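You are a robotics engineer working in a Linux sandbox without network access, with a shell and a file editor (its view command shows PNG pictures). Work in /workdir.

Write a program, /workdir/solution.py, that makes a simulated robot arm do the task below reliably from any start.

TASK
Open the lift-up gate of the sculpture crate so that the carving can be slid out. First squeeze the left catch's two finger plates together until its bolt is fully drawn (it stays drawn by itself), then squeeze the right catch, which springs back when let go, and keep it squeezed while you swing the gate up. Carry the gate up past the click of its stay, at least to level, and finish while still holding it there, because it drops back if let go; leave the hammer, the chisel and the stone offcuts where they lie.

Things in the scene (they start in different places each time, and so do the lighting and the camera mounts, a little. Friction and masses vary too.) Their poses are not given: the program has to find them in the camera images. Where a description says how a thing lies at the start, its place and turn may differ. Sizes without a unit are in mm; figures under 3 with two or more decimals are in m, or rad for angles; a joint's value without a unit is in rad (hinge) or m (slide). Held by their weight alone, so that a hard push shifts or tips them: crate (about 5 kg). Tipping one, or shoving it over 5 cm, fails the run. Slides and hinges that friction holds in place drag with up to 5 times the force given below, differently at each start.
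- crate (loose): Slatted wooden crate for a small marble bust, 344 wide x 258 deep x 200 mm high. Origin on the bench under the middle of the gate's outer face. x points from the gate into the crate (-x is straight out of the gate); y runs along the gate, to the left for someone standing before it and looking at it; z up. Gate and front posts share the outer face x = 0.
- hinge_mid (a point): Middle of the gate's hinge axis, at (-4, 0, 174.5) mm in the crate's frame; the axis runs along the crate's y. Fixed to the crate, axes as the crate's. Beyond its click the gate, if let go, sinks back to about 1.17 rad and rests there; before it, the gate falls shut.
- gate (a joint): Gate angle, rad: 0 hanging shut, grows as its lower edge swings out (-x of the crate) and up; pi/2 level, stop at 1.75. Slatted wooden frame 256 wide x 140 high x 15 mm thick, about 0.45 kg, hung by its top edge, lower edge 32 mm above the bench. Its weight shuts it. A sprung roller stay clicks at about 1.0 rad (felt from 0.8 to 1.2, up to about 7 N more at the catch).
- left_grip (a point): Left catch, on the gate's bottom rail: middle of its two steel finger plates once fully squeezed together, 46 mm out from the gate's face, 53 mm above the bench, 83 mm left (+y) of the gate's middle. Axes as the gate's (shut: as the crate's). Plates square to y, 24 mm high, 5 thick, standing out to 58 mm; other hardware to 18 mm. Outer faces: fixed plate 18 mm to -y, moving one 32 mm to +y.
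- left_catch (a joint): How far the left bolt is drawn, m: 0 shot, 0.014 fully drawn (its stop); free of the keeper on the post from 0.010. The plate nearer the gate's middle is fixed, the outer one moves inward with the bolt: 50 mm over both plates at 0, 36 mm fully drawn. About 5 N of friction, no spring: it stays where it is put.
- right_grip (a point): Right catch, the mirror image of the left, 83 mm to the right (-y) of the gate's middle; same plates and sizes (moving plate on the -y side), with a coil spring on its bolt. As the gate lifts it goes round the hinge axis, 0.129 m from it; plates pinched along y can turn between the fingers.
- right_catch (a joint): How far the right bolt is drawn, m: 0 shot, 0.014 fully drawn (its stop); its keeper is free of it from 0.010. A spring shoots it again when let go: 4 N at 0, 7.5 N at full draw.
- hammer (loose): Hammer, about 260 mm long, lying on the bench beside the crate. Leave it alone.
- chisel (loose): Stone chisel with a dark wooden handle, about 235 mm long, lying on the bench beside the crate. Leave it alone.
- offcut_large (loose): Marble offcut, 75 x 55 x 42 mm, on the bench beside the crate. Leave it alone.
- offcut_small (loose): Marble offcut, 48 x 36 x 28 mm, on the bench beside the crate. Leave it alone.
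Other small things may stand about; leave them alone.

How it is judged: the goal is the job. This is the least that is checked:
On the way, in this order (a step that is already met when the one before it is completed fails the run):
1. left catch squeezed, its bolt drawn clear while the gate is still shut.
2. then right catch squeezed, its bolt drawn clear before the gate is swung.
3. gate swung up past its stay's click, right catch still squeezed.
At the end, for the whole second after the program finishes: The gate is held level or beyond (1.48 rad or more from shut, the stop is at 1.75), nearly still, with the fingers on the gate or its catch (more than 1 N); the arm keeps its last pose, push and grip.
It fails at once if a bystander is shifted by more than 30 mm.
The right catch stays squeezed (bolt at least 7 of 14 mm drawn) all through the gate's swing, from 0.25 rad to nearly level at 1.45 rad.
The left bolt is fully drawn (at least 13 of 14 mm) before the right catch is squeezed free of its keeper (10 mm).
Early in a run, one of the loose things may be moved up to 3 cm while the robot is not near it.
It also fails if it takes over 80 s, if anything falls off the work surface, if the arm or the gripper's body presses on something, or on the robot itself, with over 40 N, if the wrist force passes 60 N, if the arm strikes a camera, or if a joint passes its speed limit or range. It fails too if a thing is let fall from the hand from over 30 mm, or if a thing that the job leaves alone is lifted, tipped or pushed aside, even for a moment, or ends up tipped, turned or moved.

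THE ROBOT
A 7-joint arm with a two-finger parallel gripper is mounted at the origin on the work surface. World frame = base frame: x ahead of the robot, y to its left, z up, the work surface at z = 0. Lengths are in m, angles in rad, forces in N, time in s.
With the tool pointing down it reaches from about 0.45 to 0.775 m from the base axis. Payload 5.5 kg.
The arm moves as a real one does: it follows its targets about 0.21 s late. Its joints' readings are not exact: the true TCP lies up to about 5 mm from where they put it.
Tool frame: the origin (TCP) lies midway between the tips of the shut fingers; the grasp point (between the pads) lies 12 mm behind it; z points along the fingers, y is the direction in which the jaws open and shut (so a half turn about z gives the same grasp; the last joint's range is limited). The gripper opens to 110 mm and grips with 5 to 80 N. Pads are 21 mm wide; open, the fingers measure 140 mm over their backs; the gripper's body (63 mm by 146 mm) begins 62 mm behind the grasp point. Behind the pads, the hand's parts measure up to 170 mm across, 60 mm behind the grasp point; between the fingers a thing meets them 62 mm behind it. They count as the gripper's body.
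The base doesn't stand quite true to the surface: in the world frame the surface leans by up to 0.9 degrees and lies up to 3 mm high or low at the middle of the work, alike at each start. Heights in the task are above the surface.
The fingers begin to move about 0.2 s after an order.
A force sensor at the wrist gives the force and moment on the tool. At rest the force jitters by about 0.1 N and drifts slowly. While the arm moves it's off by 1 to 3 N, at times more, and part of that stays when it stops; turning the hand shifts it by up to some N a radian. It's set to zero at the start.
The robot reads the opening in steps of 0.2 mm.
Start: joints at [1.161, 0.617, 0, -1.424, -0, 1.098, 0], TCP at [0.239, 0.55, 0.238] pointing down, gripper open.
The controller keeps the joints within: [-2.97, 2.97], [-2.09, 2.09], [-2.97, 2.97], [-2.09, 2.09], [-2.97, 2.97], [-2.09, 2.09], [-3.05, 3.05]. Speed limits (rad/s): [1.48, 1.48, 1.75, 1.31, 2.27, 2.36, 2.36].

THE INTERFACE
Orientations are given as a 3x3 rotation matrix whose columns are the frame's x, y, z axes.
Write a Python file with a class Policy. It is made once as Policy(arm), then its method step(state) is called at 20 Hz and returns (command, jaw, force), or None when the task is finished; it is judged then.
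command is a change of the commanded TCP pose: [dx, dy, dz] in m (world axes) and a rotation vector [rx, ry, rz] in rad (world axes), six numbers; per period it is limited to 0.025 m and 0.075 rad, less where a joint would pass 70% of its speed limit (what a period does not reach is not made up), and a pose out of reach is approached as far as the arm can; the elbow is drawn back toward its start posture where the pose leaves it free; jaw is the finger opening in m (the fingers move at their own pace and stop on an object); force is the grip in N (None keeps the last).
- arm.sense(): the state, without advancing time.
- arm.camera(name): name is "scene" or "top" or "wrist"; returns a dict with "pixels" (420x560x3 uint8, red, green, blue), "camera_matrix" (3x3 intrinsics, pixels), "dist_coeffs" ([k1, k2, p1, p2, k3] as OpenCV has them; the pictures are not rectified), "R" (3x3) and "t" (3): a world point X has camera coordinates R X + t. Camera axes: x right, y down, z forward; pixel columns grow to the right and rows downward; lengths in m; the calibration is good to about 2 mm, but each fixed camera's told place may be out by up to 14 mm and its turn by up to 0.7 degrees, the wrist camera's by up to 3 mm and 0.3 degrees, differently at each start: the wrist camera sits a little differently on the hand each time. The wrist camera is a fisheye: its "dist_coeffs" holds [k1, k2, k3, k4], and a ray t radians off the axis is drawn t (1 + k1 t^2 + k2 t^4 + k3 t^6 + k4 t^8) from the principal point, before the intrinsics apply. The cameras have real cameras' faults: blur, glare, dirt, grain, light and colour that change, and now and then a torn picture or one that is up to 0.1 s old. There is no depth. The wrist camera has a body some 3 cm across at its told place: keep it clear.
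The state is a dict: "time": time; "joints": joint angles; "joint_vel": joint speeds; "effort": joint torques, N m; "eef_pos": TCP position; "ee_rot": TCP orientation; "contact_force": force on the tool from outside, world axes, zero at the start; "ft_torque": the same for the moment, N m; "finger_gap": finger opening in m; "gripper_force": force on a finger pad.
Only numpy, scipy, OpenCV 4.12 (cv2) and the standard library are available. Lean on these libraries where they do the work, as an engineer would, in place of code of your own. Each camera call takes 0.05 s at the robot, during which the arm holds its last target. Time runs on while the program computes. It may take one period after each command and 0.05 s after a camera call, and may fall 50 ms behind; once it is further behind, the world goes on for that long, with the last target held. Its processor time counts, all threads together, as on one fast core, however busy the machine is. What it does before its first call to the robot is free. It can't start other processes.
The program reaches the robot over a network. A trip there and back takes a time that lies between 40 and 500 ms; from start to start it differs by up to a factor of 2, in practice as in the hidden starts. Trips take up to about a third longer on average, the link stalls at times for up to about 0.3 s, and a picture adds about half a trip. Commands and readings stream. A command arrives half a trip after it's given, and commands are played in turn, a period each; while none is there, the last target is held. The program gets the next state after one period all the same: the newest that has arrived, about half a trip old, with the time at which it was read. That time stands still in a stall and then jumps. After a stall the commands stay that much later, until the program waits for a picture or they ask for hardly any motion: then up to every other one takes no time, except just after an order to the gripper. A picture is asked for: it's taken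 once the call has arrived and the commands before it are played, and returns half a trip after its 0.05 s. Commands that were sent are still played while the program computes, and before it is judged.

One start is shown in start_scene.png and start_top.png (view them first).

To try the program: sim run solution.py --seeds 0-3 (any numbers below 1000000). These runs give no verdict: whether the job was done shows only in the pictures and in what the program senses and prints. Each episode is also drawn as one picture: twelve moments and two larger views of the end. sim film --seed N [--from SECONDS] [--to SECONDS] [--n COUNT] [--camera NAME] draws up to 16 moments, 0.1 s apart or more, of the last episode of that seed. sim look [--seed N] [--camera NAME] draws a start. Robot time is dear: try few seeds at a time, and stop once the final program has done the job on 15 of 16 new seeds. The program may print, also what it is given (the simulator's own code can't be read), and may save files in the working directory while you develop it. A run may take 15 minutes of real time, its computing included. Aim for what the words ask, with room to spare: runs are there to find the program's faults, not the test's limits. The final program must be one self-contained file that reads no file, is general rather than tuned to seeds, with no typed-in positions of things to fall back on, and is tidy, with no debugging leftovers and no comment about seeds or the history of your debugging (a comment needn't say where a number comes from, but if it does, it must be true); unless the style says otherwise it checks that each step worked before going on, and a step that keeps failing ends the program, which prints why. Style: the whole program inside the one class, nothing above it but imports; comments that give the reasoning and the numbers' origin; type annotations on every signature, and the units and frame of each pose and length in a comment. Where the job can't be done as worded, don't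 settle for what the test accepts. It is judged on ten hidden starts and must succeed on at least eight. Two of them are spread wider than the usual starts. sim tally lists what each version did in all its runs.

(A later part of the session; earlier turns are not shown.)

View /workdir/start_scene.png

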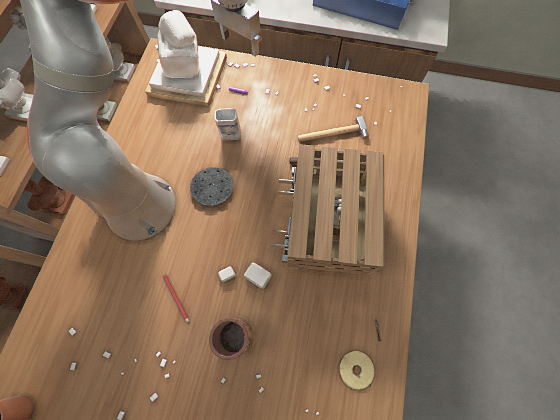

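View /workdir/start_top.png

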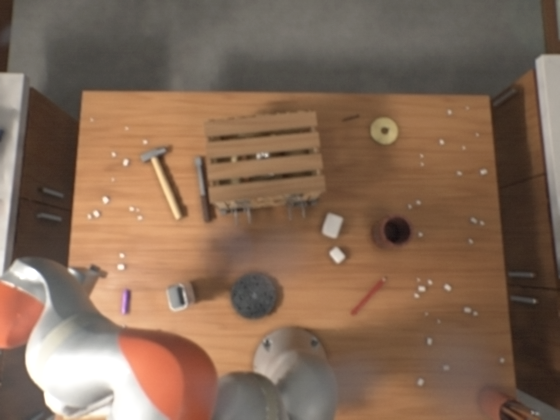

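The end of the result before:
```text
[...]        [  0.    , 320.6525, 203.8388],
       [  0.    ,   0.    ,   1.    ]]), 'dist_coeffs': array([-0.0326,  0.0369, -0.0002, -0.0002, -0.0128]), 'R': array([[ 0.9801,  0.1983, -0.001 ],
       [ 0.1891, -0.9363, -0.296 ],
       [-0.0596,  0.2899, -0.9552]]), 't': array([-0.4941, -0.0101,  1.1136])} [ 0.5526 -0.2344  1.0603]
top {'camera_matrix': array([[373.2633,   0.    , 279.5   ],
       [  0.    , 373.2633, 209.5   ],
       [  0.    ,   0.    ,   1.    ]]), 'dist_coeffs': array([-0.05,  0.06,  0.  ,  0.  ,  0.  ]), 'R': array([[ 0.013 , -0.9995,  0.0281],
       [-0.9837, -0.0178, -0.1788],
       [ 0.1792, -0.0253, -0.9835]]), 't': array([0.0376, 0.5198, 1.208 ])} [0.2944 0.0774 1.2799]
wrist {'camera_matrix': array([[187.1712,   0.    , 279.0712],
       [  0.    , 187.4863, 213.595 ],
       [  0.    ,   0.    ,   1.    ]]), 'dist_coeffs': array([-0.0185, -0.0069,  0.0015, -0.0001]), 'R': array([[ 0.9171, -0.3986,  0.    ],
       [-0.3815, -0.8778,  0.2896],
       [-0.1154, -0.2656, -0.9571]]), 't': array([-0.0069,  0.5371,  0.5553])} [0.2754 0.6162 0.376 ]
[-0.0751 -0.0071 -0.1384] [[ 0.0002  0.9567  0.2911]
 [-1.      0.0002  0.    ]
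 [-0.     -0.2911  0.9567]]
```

```bash
cd /workdir; i=3; for f in data/s_1*; do mv $f data/start$i.pkl; i=$((i-1)); done; cat > ortho.py <<'E'
import pickle,cv2,numpy as np
def ortho(c,z,x0=0.3,x1=1.0,y0=-0.25,y1=0.55,res=0.0015):
    xs=np.arange(x1,x0,-res); ys=np.arange(y1,y0,-res)
    X,Y=np.meshgrid(xs,ys,indexing='ij')
    P=np.stack([X,Y,np.full_like(X,z)],-1).reshape(-1,3)
    uv=cv2.projectPoints(P,cv2.Rodrigues(c['R'])[0],c['t'],c['camera_matrix'],c['dist_coeffs'])[0].reshape(*X.shape,2).astype(np.float32)
    im=cv2.remap(c['pixels'][...,::-1].copy(),uv[...,0],uv[...,1],cv2.INTER_CUBIC)
    for x in np.arange(.3,1,.1):
        for y in np.arange(-.2,.55,.1):
            cv2.circle(im,(int((y1-y)/res),int((x1-x)/res)),2,(0,255,0) if abs(y)>.01 else (0,0,255),-1)
    return im
if __name__=='__main__':
  rows=[]
  for n in ('top','scene'):
    rows.append(np.hstack([ortho(pickle.load(open(f'data/start{i}.pkl','rb'))[n],0.2) for i in range(4)]))
  cv2.imwrite('o.png',np.vstack(rows))
E
python3 ortho.py
```

View /workdir/o.png

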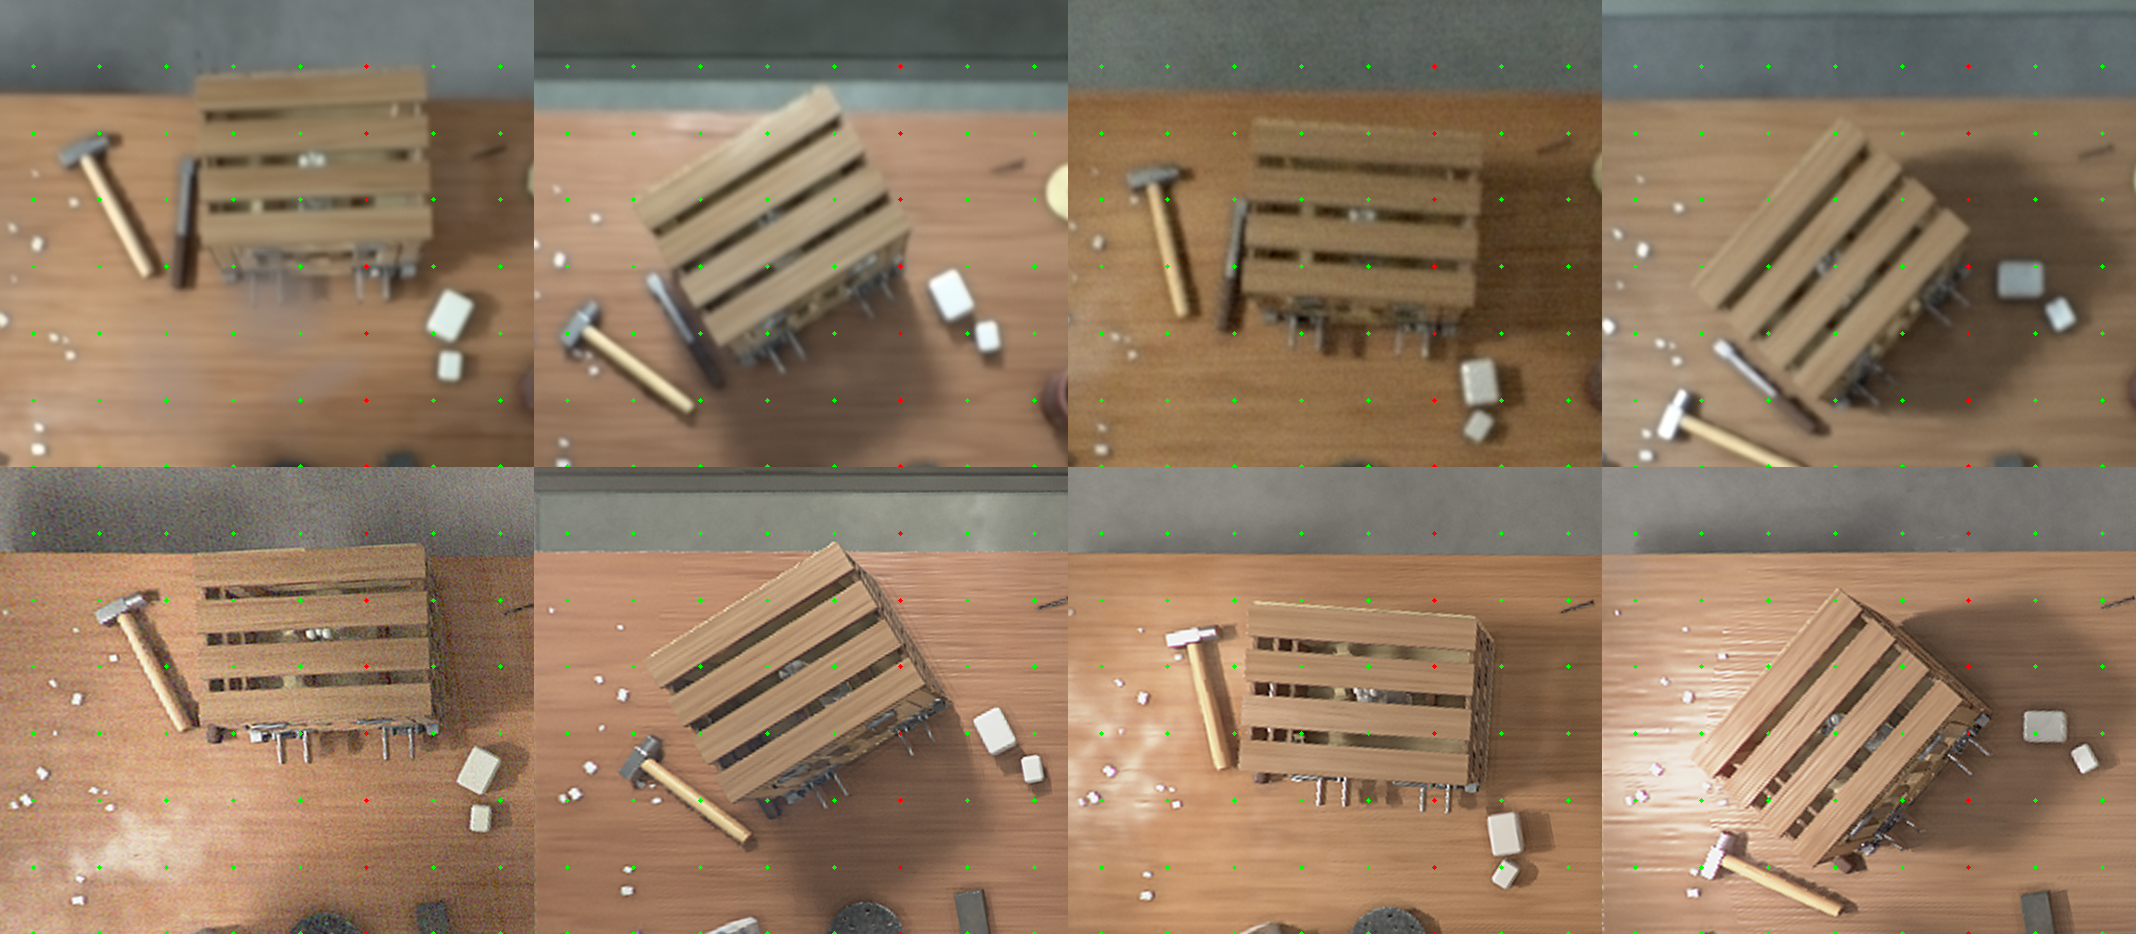

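```bash
cd /workdir; cat > probe1.py <<'E'
import numpy as np, pickle
from scipy.spatial.transform import Rotation as Ro
def tool(yaw,phi):
    c,s=np.cos(phi),np.sin(phi)
    return Ro.from_euler('z',yaw).as_matrix()@np.array([[s,0,c],[0,-1,0],[c,0,-s]])
class Policy:
    def __init__(s, arm):
        s.arm=arm; s.g=None; s.log=[]; s.pics=[]; s.jaw=.11
    def step(s, st):
        s.st=st
        if s.g is None:
            s.p=st['eef_pos'].copy(); s.R=st['ee_rot'].copy(); s.g=s.run()
        c=next(s.g,None)
        if c is None:
            pickle.dump((s.log,s.pics),open('/workdir/data/p1.pkl','wb')); return None
        s.log.append((st,s.p.copy(),s.R.copy(),s.jaw))
        return c,s.jaw,20
    def to(s,p,R):
        d=np.r_[p-s.p,Ro.from_matrix(R@s.R.T).as_rotvec()]; s.p=p; s.R=R; return d
    def go(s,a,b,T):
        a=np.array(a);b=np.array(b);n=int(T*20)
        for i in range(1,n+1):
            u=i/n;u=u*u*(3-2*u);v=a+(b-a)*u
            yield s.to(np.array([v[0]*np.cos(v[1]),v[0]*np.sin(v[1]),v[2]]),tool(v[3],v[4]))
        for i in range(14): yield np.zeros(6)
        print(round(s.st['time'],2),s.st['joints'].round(3),(s.st['eef_pos']-s.p).round(4),Ro.from_matrix(s.st['ee_rot']@s.R.T).as_rotvec().round(3),s.st['contact_force'].round(1))
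        s.pics.append((s.arm.camera('wrist'),s.arm.sense()))
    def run(s):
        h=np.pi/2
        W=[([.6,1.161,.2375,1.161+np.pi,h],0),([.6,1.0,.33,1.0+np.pi-.5,h],1.2),([.5,.15,.30,.5,h],3.5),([.48,.15,.25,.3,1.4],1.5),([.48,.15,.25,.03,1.4],1.5),([.48,.15,.25,-.15,1.4],1.5),([.48,.15,.25,.03,1.4],1.5),([.5,.14,.16,.03,1.3],1.5),([.52,.14,.10,.03,1.3],1.5)]
        for (a,_),(b,T) in zip(W,W[1:]): yield from s.go(a,b,T)
        s.jaw=.04
        for i in range(30): yield np.zeros(6)
        s.pics.append((s.arm.camera('wrist'),s.arm.sense()))
E
sim run probe1.py --seeds 0
```

```text
seed 0: ran (24.67 s)
  peaks (forces smoothed over 0.04 s; joint_speed as a share of its limit): {'wrist_N': 0.96, 'joint_speed': 0.38}
  printed:
    1.82 [ 1.074  0.539 -0.115 -1.306  0.061  1.3    0.458] [-0.0001  0.     -0.0001] [-0.  0.  0.] [ 0.8 -0.2 -0.2]
    6.29 [ 0.481  0.362 -0.421 -1.679  0.161  1.134  2.657] [-0.  0. -0.] [0. 0. 0.] [-1.2 -1.9 -0.2]
    8.78 [ 0.365  0.272 -0.269 -1.938  0.148  0.778  2.856] [ 0. -0.  0.] [-0.  0.  0.] [-1.1 -1.7 -0.2]
    11.25 [ 0.726  0.321 -0.666 -1.939  0.26   0.791  3.045] [ 0. -0. -0.] [-0. -0.  0.] [-1.5 -1.4 -0.3]
    13.71 [ 1.03   0.453 -1.056 -1.933  0.482  0.853  3.048] [ 0. -0.  0.] [ 0. -0.  0.] [-1.7 -1.3 -0.1]
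    16.21 [ 0.957  0.41  -0.972 -1.939  0.453  0.835  2.881] [ 0. -0. -0.] [ 0. -0. -0.] [-1.4 -1.2 -0.4]
    18.76 [ 0.687  0.502 -0.641 -2.036  0.586  0.483  2.764] [-0. -0.  0.] [-0.  0. -0.] [-1.4 -1.4 -0.2]
    21.23 [ 0.469  0.615 -0.381 -1.996  0.553  0.34   2.791] [-0. -0.  0.] [ 0. -0. -0.] [-1.4 -1.3 -0.1]
seed 0 drawn, picture: /workdir/pics/film_5_0.png
1 run
```

View /workdir/pics/film_5_0.png

```bash
cd /workdir; python3 -c "
import pickle,cv2,numpy as np
np.set_printoptions(precision=3,suppress=True,linewidth=200)
log,pics=pickle.load(open('data/p1.pkl','rb'))
I=[pics[i][0]['pixels'][...,::-1] for i in (1,2,5,6,7,8)]
cv2.imwrite('o.png',np.vstack([np.hstack(I[:3]),np.hstack(I[3:])]))
cv2.imwrite('o2.png',cv2.resize(I[4],None,fx=3,fy=3,interpolation=cv2.INTER_CUBIC))
for l in log[::6]: print(round(l[0]['time'],2),l[0]['joints'],l[0]['eef_pos']-l[1],l[0]['finger_gap'])
"
```

View /workdir/o.png

View /workdir/o2.png

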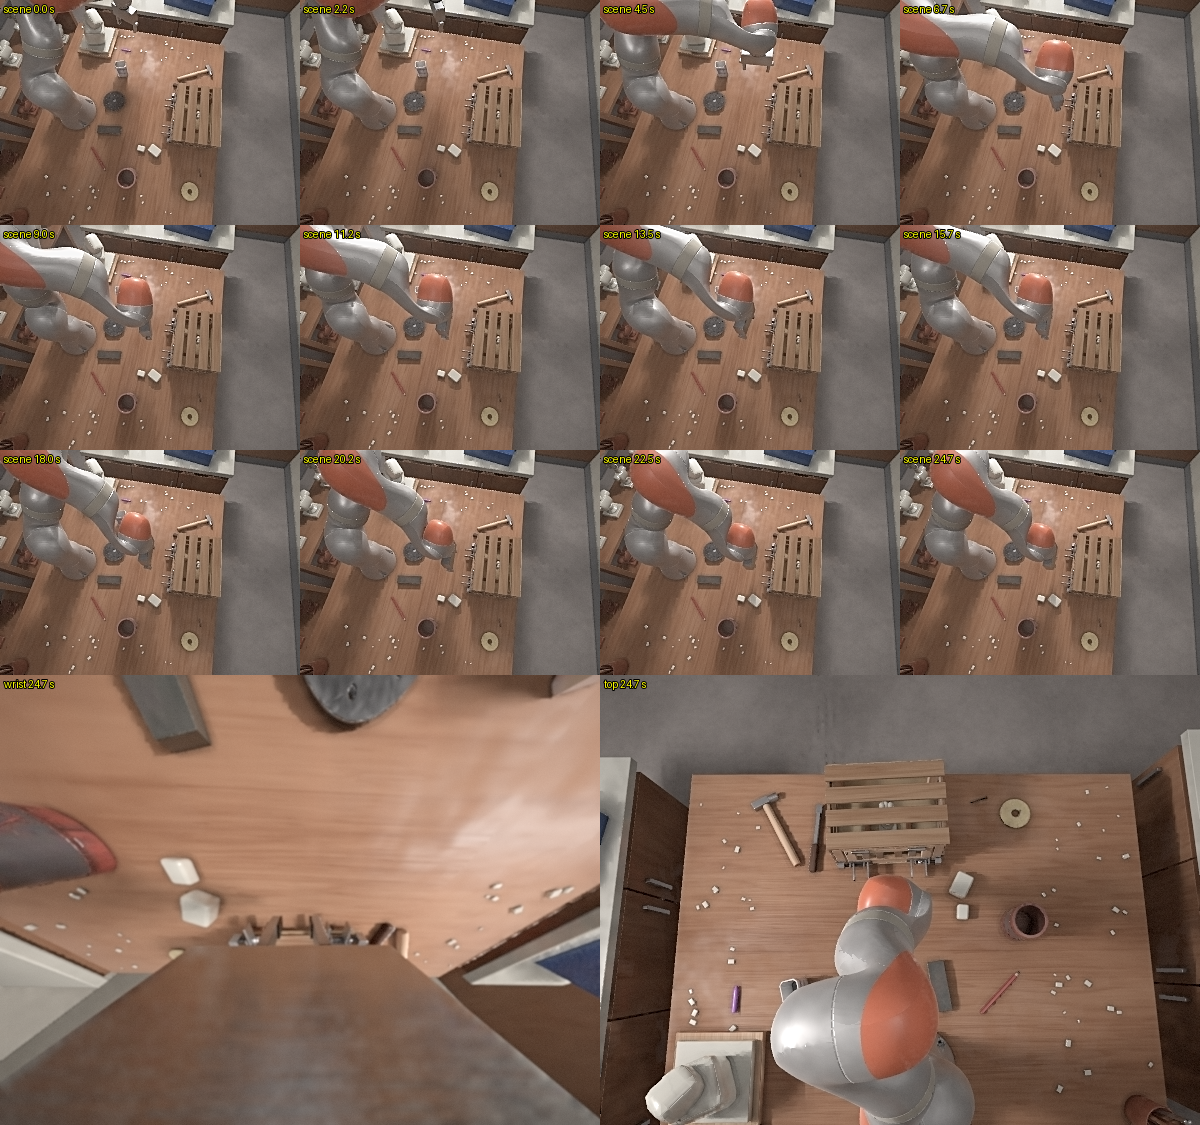

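```text
0.0 [ 1.161  0.617  0.    -1.424 -0.     1.098  0.   ] [-0.  0. -0.] 0.110594
0.23 [ 1.161  0.617 -0.001 -1.424  0.     1.1    0.002] [-0.018  0.008 -0.019] 0.110594
0.53 [ 1.153  0.605 -0.021 -1.41   0.013  1.126  0.058] [-0.037  0.019 -0.04 ] 0.11011
0.83 [ 1.133  0.578 -0.068 -1.377  0.04   1.189  0.198] [-0.037  0.021 -0.04 ] 0.11011
1.13 [ 1.107  0.553 -0.113 -1.335  0.062  1.257  0.351] [-0.017  0.011 -0.02 ] 0.11011
1.43 [ 1.087  0.541 -0.129 -1.31   0.069  1.295  0.44 ] [-0.002  0.001 -0.002] 0.11011
1.73 [ 1.077  0.539 -0.119 -1.306  0.063  1.3    0.456] [-0.  0. -0.] 0.11011
2.3 [ 1.065  0.538 -0.101 -1.306  0.054  1.3    0.464] [-0.005  0.005  0.   ] 0.11011
2.59 [ 1.058  0.536 -0.101 -1.31   0.053  1.298  0.483] [-0.021  0.022  0.002] 0.11011
2.9 [ 1.037  0.528 -0.119 -1.326  0.063  1.29   0.569] [-0.034  0.038  0.003] 0.11011
3.2 [ 1.003  0.515 -0.159 -1.356  0.082  1.277  0.72 ] [-0.04   0.053  0.004] 0.11011
3.5 [ 0.96   0.498 -0.214 -1.395  0.106  1.261  0.924] [-0.04   0.065  0.005] 0.11011
3.8 [ 0.909  0.479 -0.276 -1.439  0.133  1.242  1.166] [-0.034  0.073  0.005] 0.11011
4.1 [ 0.853  0.46  -0.34  -1.487  0.158  1.222  1.431] [-0.026  0.076  0.005] 0.11011
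4.4 [ 0.794  0.441 -0.401 -1.534  0.179  1.203  1.704] [-0.016  0.073  0.005] 0.11011
4.7 [ 0.735  0.424 -0.452 -1.578  0.195  1.185  1.969] [-0.008  0.065  0.004] 0.11011
5.0 [ 0.676  0.408 -0.491 -1.617  0.204  1.168  2.21 ] [-0.002  0.052  0.003] 0.11011
5.29 [ 0.622  0.393 -0.51  -1.647  0.206  1.155  2.406] [0.001 0.035 0.002] 0.11011
5.6 [ 0.57   0.38  -0.507 -1.669  0.199  1.144  2.556] [0.001 0.013 0.001] 0.11011
5.9 [ 0.527  0.371 -0.478 -1.678  0.185  1.138  2.629] [0.    0.002 0.   ] 0.11011
6.19 [ 0.492  0.364 -0.435 -1.679  0.167  1.135  2.652] [ 0.  0. -0.] 0.11011
6.77 [ 0.445  0.357 -0.374 -1.68   0.142  1.132  2.673] [0.001 0.    0.004] 0.11011
7.08 [ 0.428  0.351 -0.352 -1.692  0.136  1.116  2.687] [0.005 0.001 0.013] 0.11011
7.37 [ 0.405  0.332 -0.324 -1.739  0.135  1.054  2.721] [0.007 0.001 0.019] 0.11011
7.67 [ 0.385  0.308 -0.299 -1.809  0.139  0.96   2.768] [0.007 0.001 0.018] 0.11011
7.96 [ 0.374  0.288 -0.284 -1.879  0.145  0.864  2.814] [0.005 0.001 0.011] 0.11011
8.27 [ 0.37   0.275 -0.276 -1.927  0.149  0.794  2.846] [0.001 0.    0.002] 0.11011
8.57 [ 0.367  0.272 -0.271 -1.938  0.148  0.779  2.855] [0. 0. 0.] 0.11011
9.15 [ 0.362  0.272 -0.266 -1.938  0.146  0.777  2.857] [ 0. -0. -0.] 0.11011
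9.45 [ 0.362  0.272 -0.265 -1.938  0.145  0.777  2.862] [-0.  0. -0.] 0.11011
9.73 [ 0.37   0.272 -0.271 -1.939  0.14   0.776  2.898] [-0. -0. -0.] 0.11011
10.04 [ 0.398  0.273 -0.296 -1.94   0.133  0.774  2.969] [-0. -0. -0.] 0.11011
10.35 [ 0.508  0.284 -0.415 -1.94   0.163  0.777  3.027] [-0. -0. -0.] 0.11011
10.65 [ 0.655  0.306 -0.583 -1.939  0.226  0.785  3.042] [-0. -0. -0.] 0.11011
10.94 [ 0.718  0.319 -0.657 -1.939  0.256  0.79   3.044] [-0.  0. -0.] 0.11011
11.25 [ 0.726  0.321 -0.666 -1.939  0.26   0.791  3.045] [ 0. -0. -0.] 0.11011
11.82 [ 0.727  0.321 -0.667 -1.939  0.261  0.791  3.045] [0. 0. 0.] 0.11011
12.12 [ 0.759  0.33  -0.706 -1.939  0.279  0.794  3.045] [-0. -0. -0.] 0.11011
12.43 [ 0.842  0.356 -0.807 -1.938  0.328  0.805  3.046] [-0. -0. -0.] 0.11011
12.72 [ 0.931  0.393 -0.92  -1.936  0.392  0.823  3.047] [-0. -0. -0.] 0.11011
13.02 [ 0.996  0.43  -1.007 -1.935  0.448  0.841  3.047] [-0. -0. -0.] 0.11011
13.32 [ 1.026  0.45  -1.05  -1.934  0.477  0.852  3.047] [-0. -0. -0.] 0.11011
13.62 [ 1.03   0.453 -1.056 -1.933  0.481  0.853  3.048] [-0. -0. -0.] 0.11011
14.21 [ 1.031  0.453 -1.056 -1.933  0.482  0.853  3.047] [ 0. -0. -0.] 0.11011
14.5 [ 1.028  0.452 -1.054 -1.934  0.481  0.853  3.04 ] [-0. -0. -0.] 0.11011
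14.81 [ 1.018  0.445 -1.043 -1.935  0.479  0.85   3.007] [-0.  0. -0.] 0.11011
15.1 [ 1.004  0.436 -1.027 -1.937  0.476  0.846  2.958] [-0. -0. -0.] 0.11011
15.4 [ 0.988  0.427 -1.01  -1.938  0.474  0.843  2.907] [ 0. -0. -0.] 0.11011
15.71 [ 0.972  0.418 -0.992 -1.939  0.467  0.839  2.877] [-0. -0. -0.] 0.11011
16.01 [ 0.963  0.413 -0.98  -1.939  0.459  0.837  2.877] [ 0. -0. -0.] 0.11011
16.66 [ 0.952  0.406 -0.964 -1.939  0.447  0.833  2.886] [-0.001  0.     0.003] 0.11011
16.97 [ 0.948  0.408 -0.959 -1.941  0.449  0.828  2.885] [-0.004  0.     0.018] 0.11011
17.27 [ 0.923  0.423 -0.93  -1.958  0.475  0.782  2.864] [-0.007  0.001  0.031] 0.11011
17.55 [ 0.876  0.449 -0.875 -1.983  0.519  0.705  2.827] [-0.008  0.001  0.035] 0.11011
17.86 [ 0.805  0.479 -0.787 -2.011  0.57   0.605  2.783] [-0.006  0.001  0.026] 0.11011
18.16 [ 0.727  0.497 -0.691 -2.029  0.589  0.52   2.764] [-0.002  0.     0.008] 0.11011
18.46 [ 0.691  0.501 -0.645 -2.035  0.587  0.487  2.764] [-0.    -0.     0.001] 0.11011
18.76 [ 0.687  0.502 -0.641 -2.036  0.586  0.483  2.764] [-0. -0.  0.] 0.11011
19.34 [ 0.686  0.502 -0.64  -2.036  0.587  0.483  2.764] [-0.003 -0.     0.008] 0.11011
19.63 [ 0.657  0.508 -0.605 -2.033  0.575  0.467  2.773] [-0.006 -0.001  0.019] 0.11011
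19.93 [ 0.617  0.535 -0.558 -2.026  0.588  0.439  2.763] [-0.008 -0.001  0.023] 0.11011
20.23 [ 0.563  0.568 -0.495 -2.015  0.594  0.402  2.758] [-0.007 -0.001  0.021] 0.11011
20.54 [ 0.509  0.6   -0.43  -2.003  0.584  0.364  2.765] [-0.003 -0.     0.009] 0.11011
20.84 [ 0.479  0.615 -0.394 -1.997  0.567  0.345  2.779] [-0.    -0.     0.001] 0.11011
21.13 [ 0.469  0.615 -0.382 -1.996  0.554  0.34   2.79 ] [-0. -0.  0.] 0.11011
21.73 [ 0.468  0.615 -0.381 -1.996  0.552  0.34   2.791] [ 0. -0. -0.] 0.11011
22.02 [ 0.468  0.615 -0.381 -1.996  0.552  0.34   2.791] [-0. -0. -0.] 0.064372
22.32 [ 0.468  0.615 -0.381 -1.996  0.552  0.34   2.791] [ 0. -0.  0.] 0.03993
22.62 [ 0.468  0.615 -0.381 -1.996  0.552  0.34   2.791] [0. 0. 0.] 0.03993
22.92 [ 0.468  0.615 -0.381 -1.996  0.552  0.34   2.791] [ 0. -0. -0.] 0.03993
```

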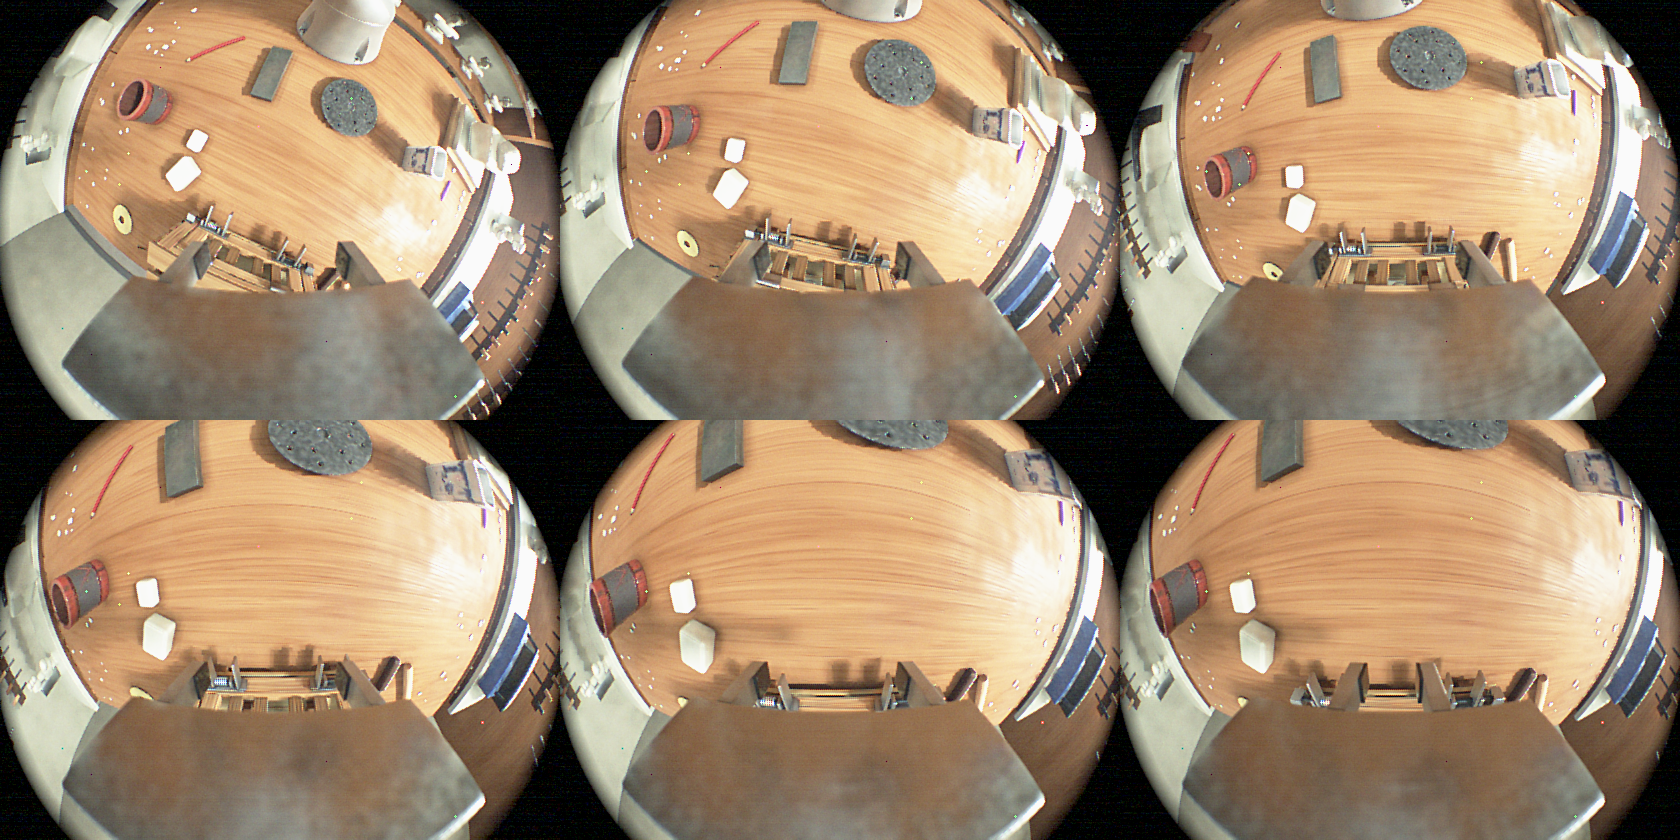

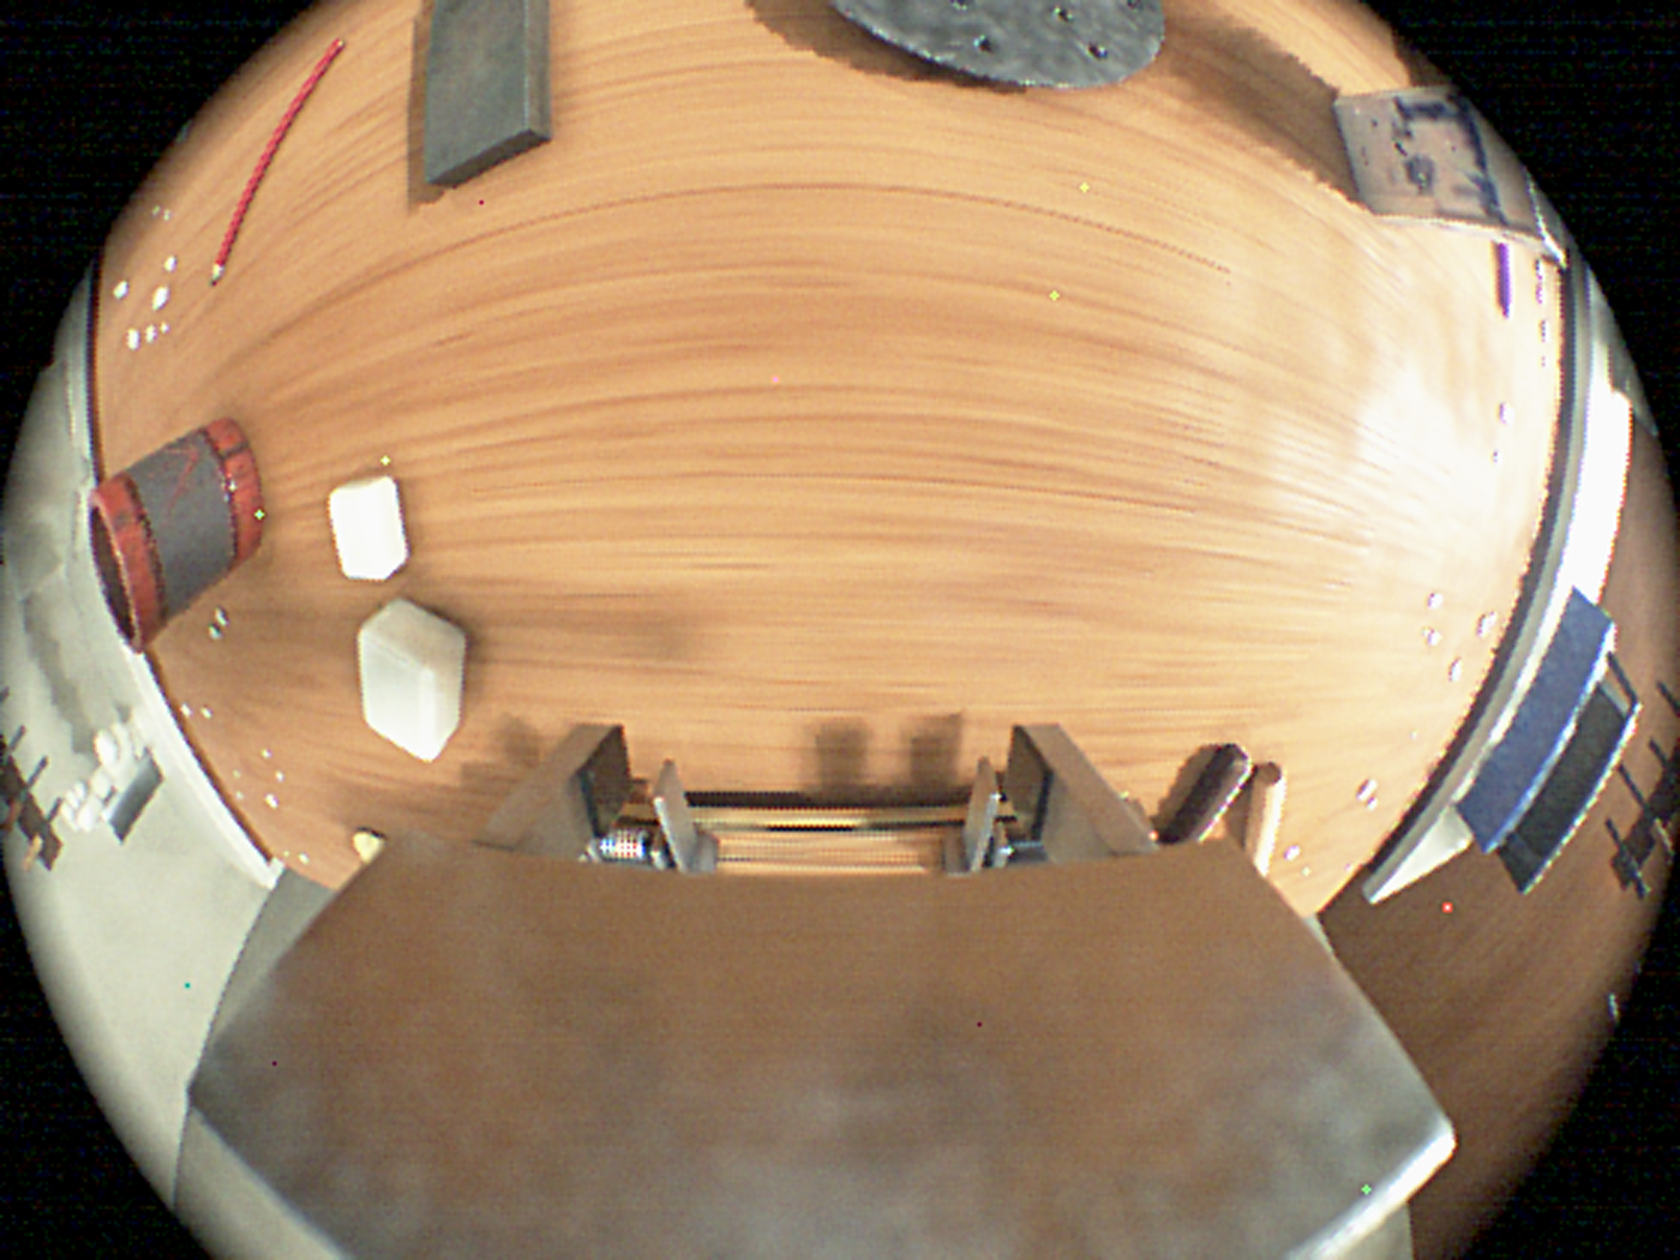

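```bash
cd /workdir; for s in $(seq 6 21); do sim look --seed $s --camera top; sim look --seed $s --camera scene; done | awk '{print $2}' > looks.txt; python3 -c "
import cv2,numpy as np
L=open('looks.txt').read().split()
I=[cv2.imread(f)[30:300,100:420] for f in L[::2]]
cv2.imwrite('o.png',np.vstack([np.hstack(I[i:i+4]) for i in range(0,16,4)]))
import pickle
from ortho import ortho
cv2.imwrite('o2.png',ortho(pickle.load(open('data/start2.pkl','rb'))['scene'],0.2,.45,.85,-.12,.33,.0005))
"
```

View /workdir/o.png

View /workdir/o2.png

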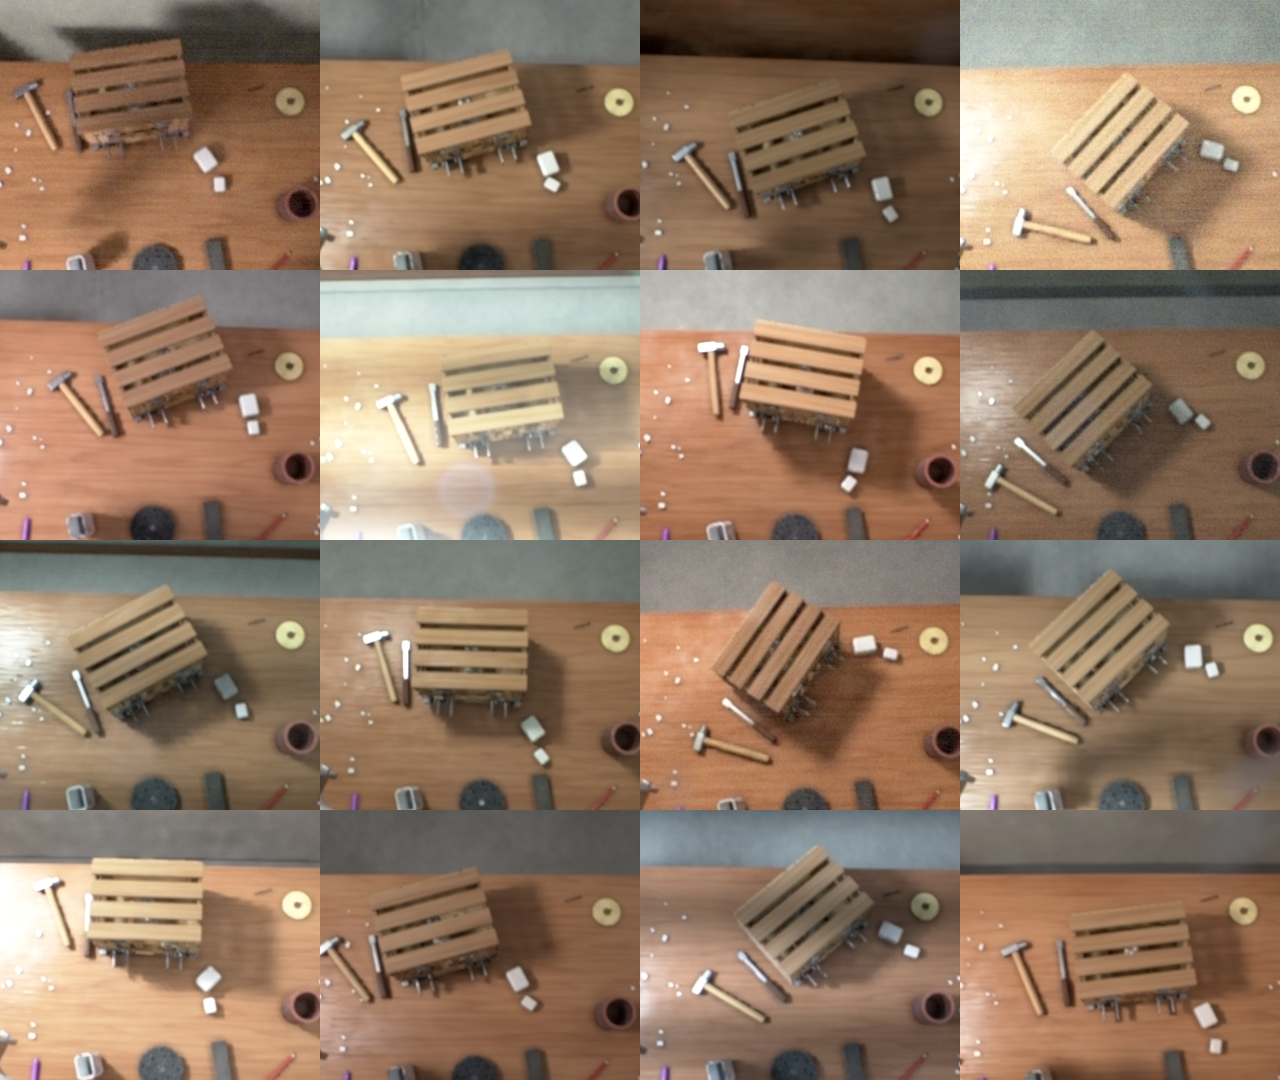

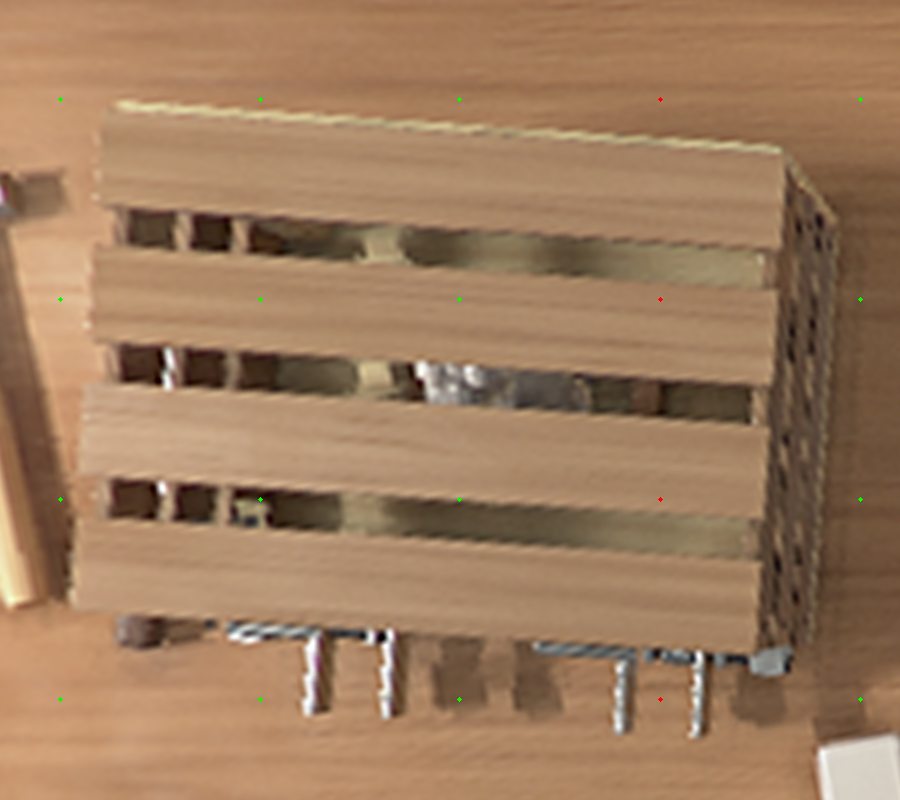

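```bash
cd /workdir; cat > vis.py <<'E'
import numpy as np, cv2
from scipy.spatial.transform import Rotation as Ro
def project(c,P):
    X=(P.reshape(-1,3)@c['R'].T+c['t']).reshape(-1,1,3)
    z=np.zeros(3)
    if len(c['dist_coeffs'])==4:
        x,y,w=X[:,0].T; r=np.hypot(x,y)+1e-12; t=np.arctan2(r,w)
        d=t*np.polyval(np.r_[c['dist_coeffs'][::-1],1],t*t)/r
        K=c['camera_matrix']; uv=np.stack([K[0,0]*x*d+K[0,2],K[1,1]*y*d+K[1,2]],-1)
    else: uv=cv2.projectPoints(X,z,z,c['camera_matrix'],c['dist_coeffs'])[0]
    return uv.reshape(*P.shape[:-1],2).astype(np.float32)
def lid(c,centre,half,yaws,res=.004):
    n=int(half/res); g=np.arange(-n,n+1)*res
    X,Y=np.meshgrid(g+centre[0],g+centre[1])
    uv=project(c,np.dstack([X,Y,np.full_like(X,.2)]))
    red=cv2.GaussianBlur(c['pixels'][...,0].astype(np.float32),(0,0),.8)
    flat=np.log(cv2.remap(red,uv,None,cv2.INTER_LINEAR,borderMode=cv2.BORDER_REPLICATE)+10)
    best=(-1,)
    d=round(.02/res); pitch=round(.0693/res)
    for yaw in yaws:
        im=cv2.warpAffine(flat,cv2.getRotationMatrix2D((n,n),np.degrees(yaw),1),flat.shape,borderMode=cv2.BORDER_REPLICATE)
        dark=np.clip(np.minimum(np.roll(im,d,1),np.roll(im,-d,1))-im,0,.35)
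        line=cv2.blur(dark,(3,round(.32/res)|1))
        s=np.cbrt(np.abs(line*np.roll(line,pitch,1)*np.roll(line,-pitch,1)))
        _,v,_,(i,j)=cv2.minMaxLoc(s)
        if v>best[0]:
            xy=centre+Ro.from_euler('z',yaw).as_matrix()[:2,:2]@np.array([g[i]-.129,g[j]])
            best=(v,np.r_[xy,yaw])
    return best
E
cat > t1.py <<'E'
from vis import *
import pickle,time
np.set_printoptions(precision=3,suppress=True)
D=[pickle.load(open(f'data/start{i}.pkl','rb')) for i in range(4)]
L=open('looks.txt').read().split()
for k in range(16):
    D.append({n:{**D[0][n],'pixels':cv2.imread(L[2*k+j])[...,::-1].copy()} for j,n in enumerate(('top','scene'))})
T=[]
for k,d in enumerate(D):
    out=[]
    for n in ('top','scene'):
        t=time.process_time();v,p=lid(d[n],np.array([.65,.1]),.5,np.radians(np.arange(-60,91,2.)),.00385);t=time.process_time()-t
        out+=[round(v,3),p]
        P=np.array([[0,-.172,.2],[0,.172,.2],[.258,.172,.2],[.258,-.172,.2]])@Ro.from_euler('z',p[2]).as_matrix().T+[p[0],p[1],0]
        im=d[n]['pixels'][...,::-1].copy(); uv=project(d[n],P); cv2.polylines(im,[uv.round().astype(np.int32)],True,(0,255,0)); m=uv.mean(0).astype(int); T.append(im[m[1]-95:m[1]+95,m[0]-95:m[0]+95])
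    print(k,*out,round(t,2),'r',np.hypot(*out[1][:2]).round(3),'rel',np.degrees(out[1][2]-np.arctan2(out[1][1],out[1][0])).round())
cv2.imwrite('o.png',np.vstack([np.hstack(T[i:i+8]) for i in range(0,40,8)]))
E
python3 t1.py
```

View /workdir/o.png

```text
0 0.207 [0.633 0.088 0.035] 0.31 [0.618 0.076 0.035] 0.42 r 0.639 rel -6.0
1 0.349 [0.568 0.126 0.559] 0.35 [0.59  0.099 0.559] 0.39 r 0.582 rel 20.0
2 0.31 [ 0.553  0.122 -0.07 ] 0.283 [ 0.53   0.124 -0.07 ] 0.28 r 0.566 rel -16.0
3 0.339 [0.525 0.111 0.838] 0.343 [0.525 0.117 0.838] 0.27 r 0.537 rel 36.0
4 0.293 [0.644 0.181 0.14 ] 0.317 [0.644 0.165 0.175] 0.28 r 0.669 rel -8.0
5 0.29 [0.602 0.124 0.244] 0.317 [0.579 0.179 0.384] 0.25 r 0.615 rel 2.0
6 0.32 [0.499 0.071 0.314] 0.332 [0.502 0.079 0.244] 0.26 r 0.504 rel 10.0
7 0.332 [0.523 0.005 0.838] 0.349 [ 0.516 -0.011  0.873] 0.24 r 0.523 rel 47.0
8 0.297 [0.668 0.045 0.349] 0.324 [0.624 0.062 0.454] 0.28 r 0.669 rel 16.0
9 0.269 [0.55 0.02 0.14] 0.334 [0.561 0.044 0.105] 0.25 r 0.551 rel 6.0
10 0.338 [ 0.61   0.124 -0.209] 0.338 [ 0.589  0.122 -0.175] 0.28 r 0.622 rel -24.0
11 0.337 [0.561 0.119 0.803] 0.35 [0.563 0.123 0.698] 0.28 r 0.574 rel 34.0
12 0.35 [0.598 0.112 0.489] 0.349 [0.553 0.111 0.524] 0.29 r 0.608 rel 17.0
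13 0.33 [ 0.576  0.13  -0.035] 0.342 [0.544 0.15  0.   ] 0.26 r 0.59 rel -15.0
14 0.319 [0.638 0.069 0.977] 0.348 [0.645 0.092 1.012] 0.28 r 0.642 rel 50.0
15 0.342 [0.657 0.069 0.803] 0.345 [0.657 0.09  0.768] 0.25 r 0.661 rel 40.0
16 0.315 [ 0.634  0.143 -0.035] 0.33 [ 0.622  0.175 -0.07 ] 0.26 r 0.65 rel -15.0
17 0.294 [0.578 0.204 0.279] 0.311 [0.584 0.196 0.209] 0.26 r 0.613 rel -3.0
18 0.317 [0.638 0.001 0.733] 0.34 [ 0.604 -0.008  0.803] 0.26 r 0.638 rel 42.0
19 0.32 [0.479 0.055 0.105] 0.285 [0.468 0.033 0.175] 0.31 r 0.482 rel -1.0
```

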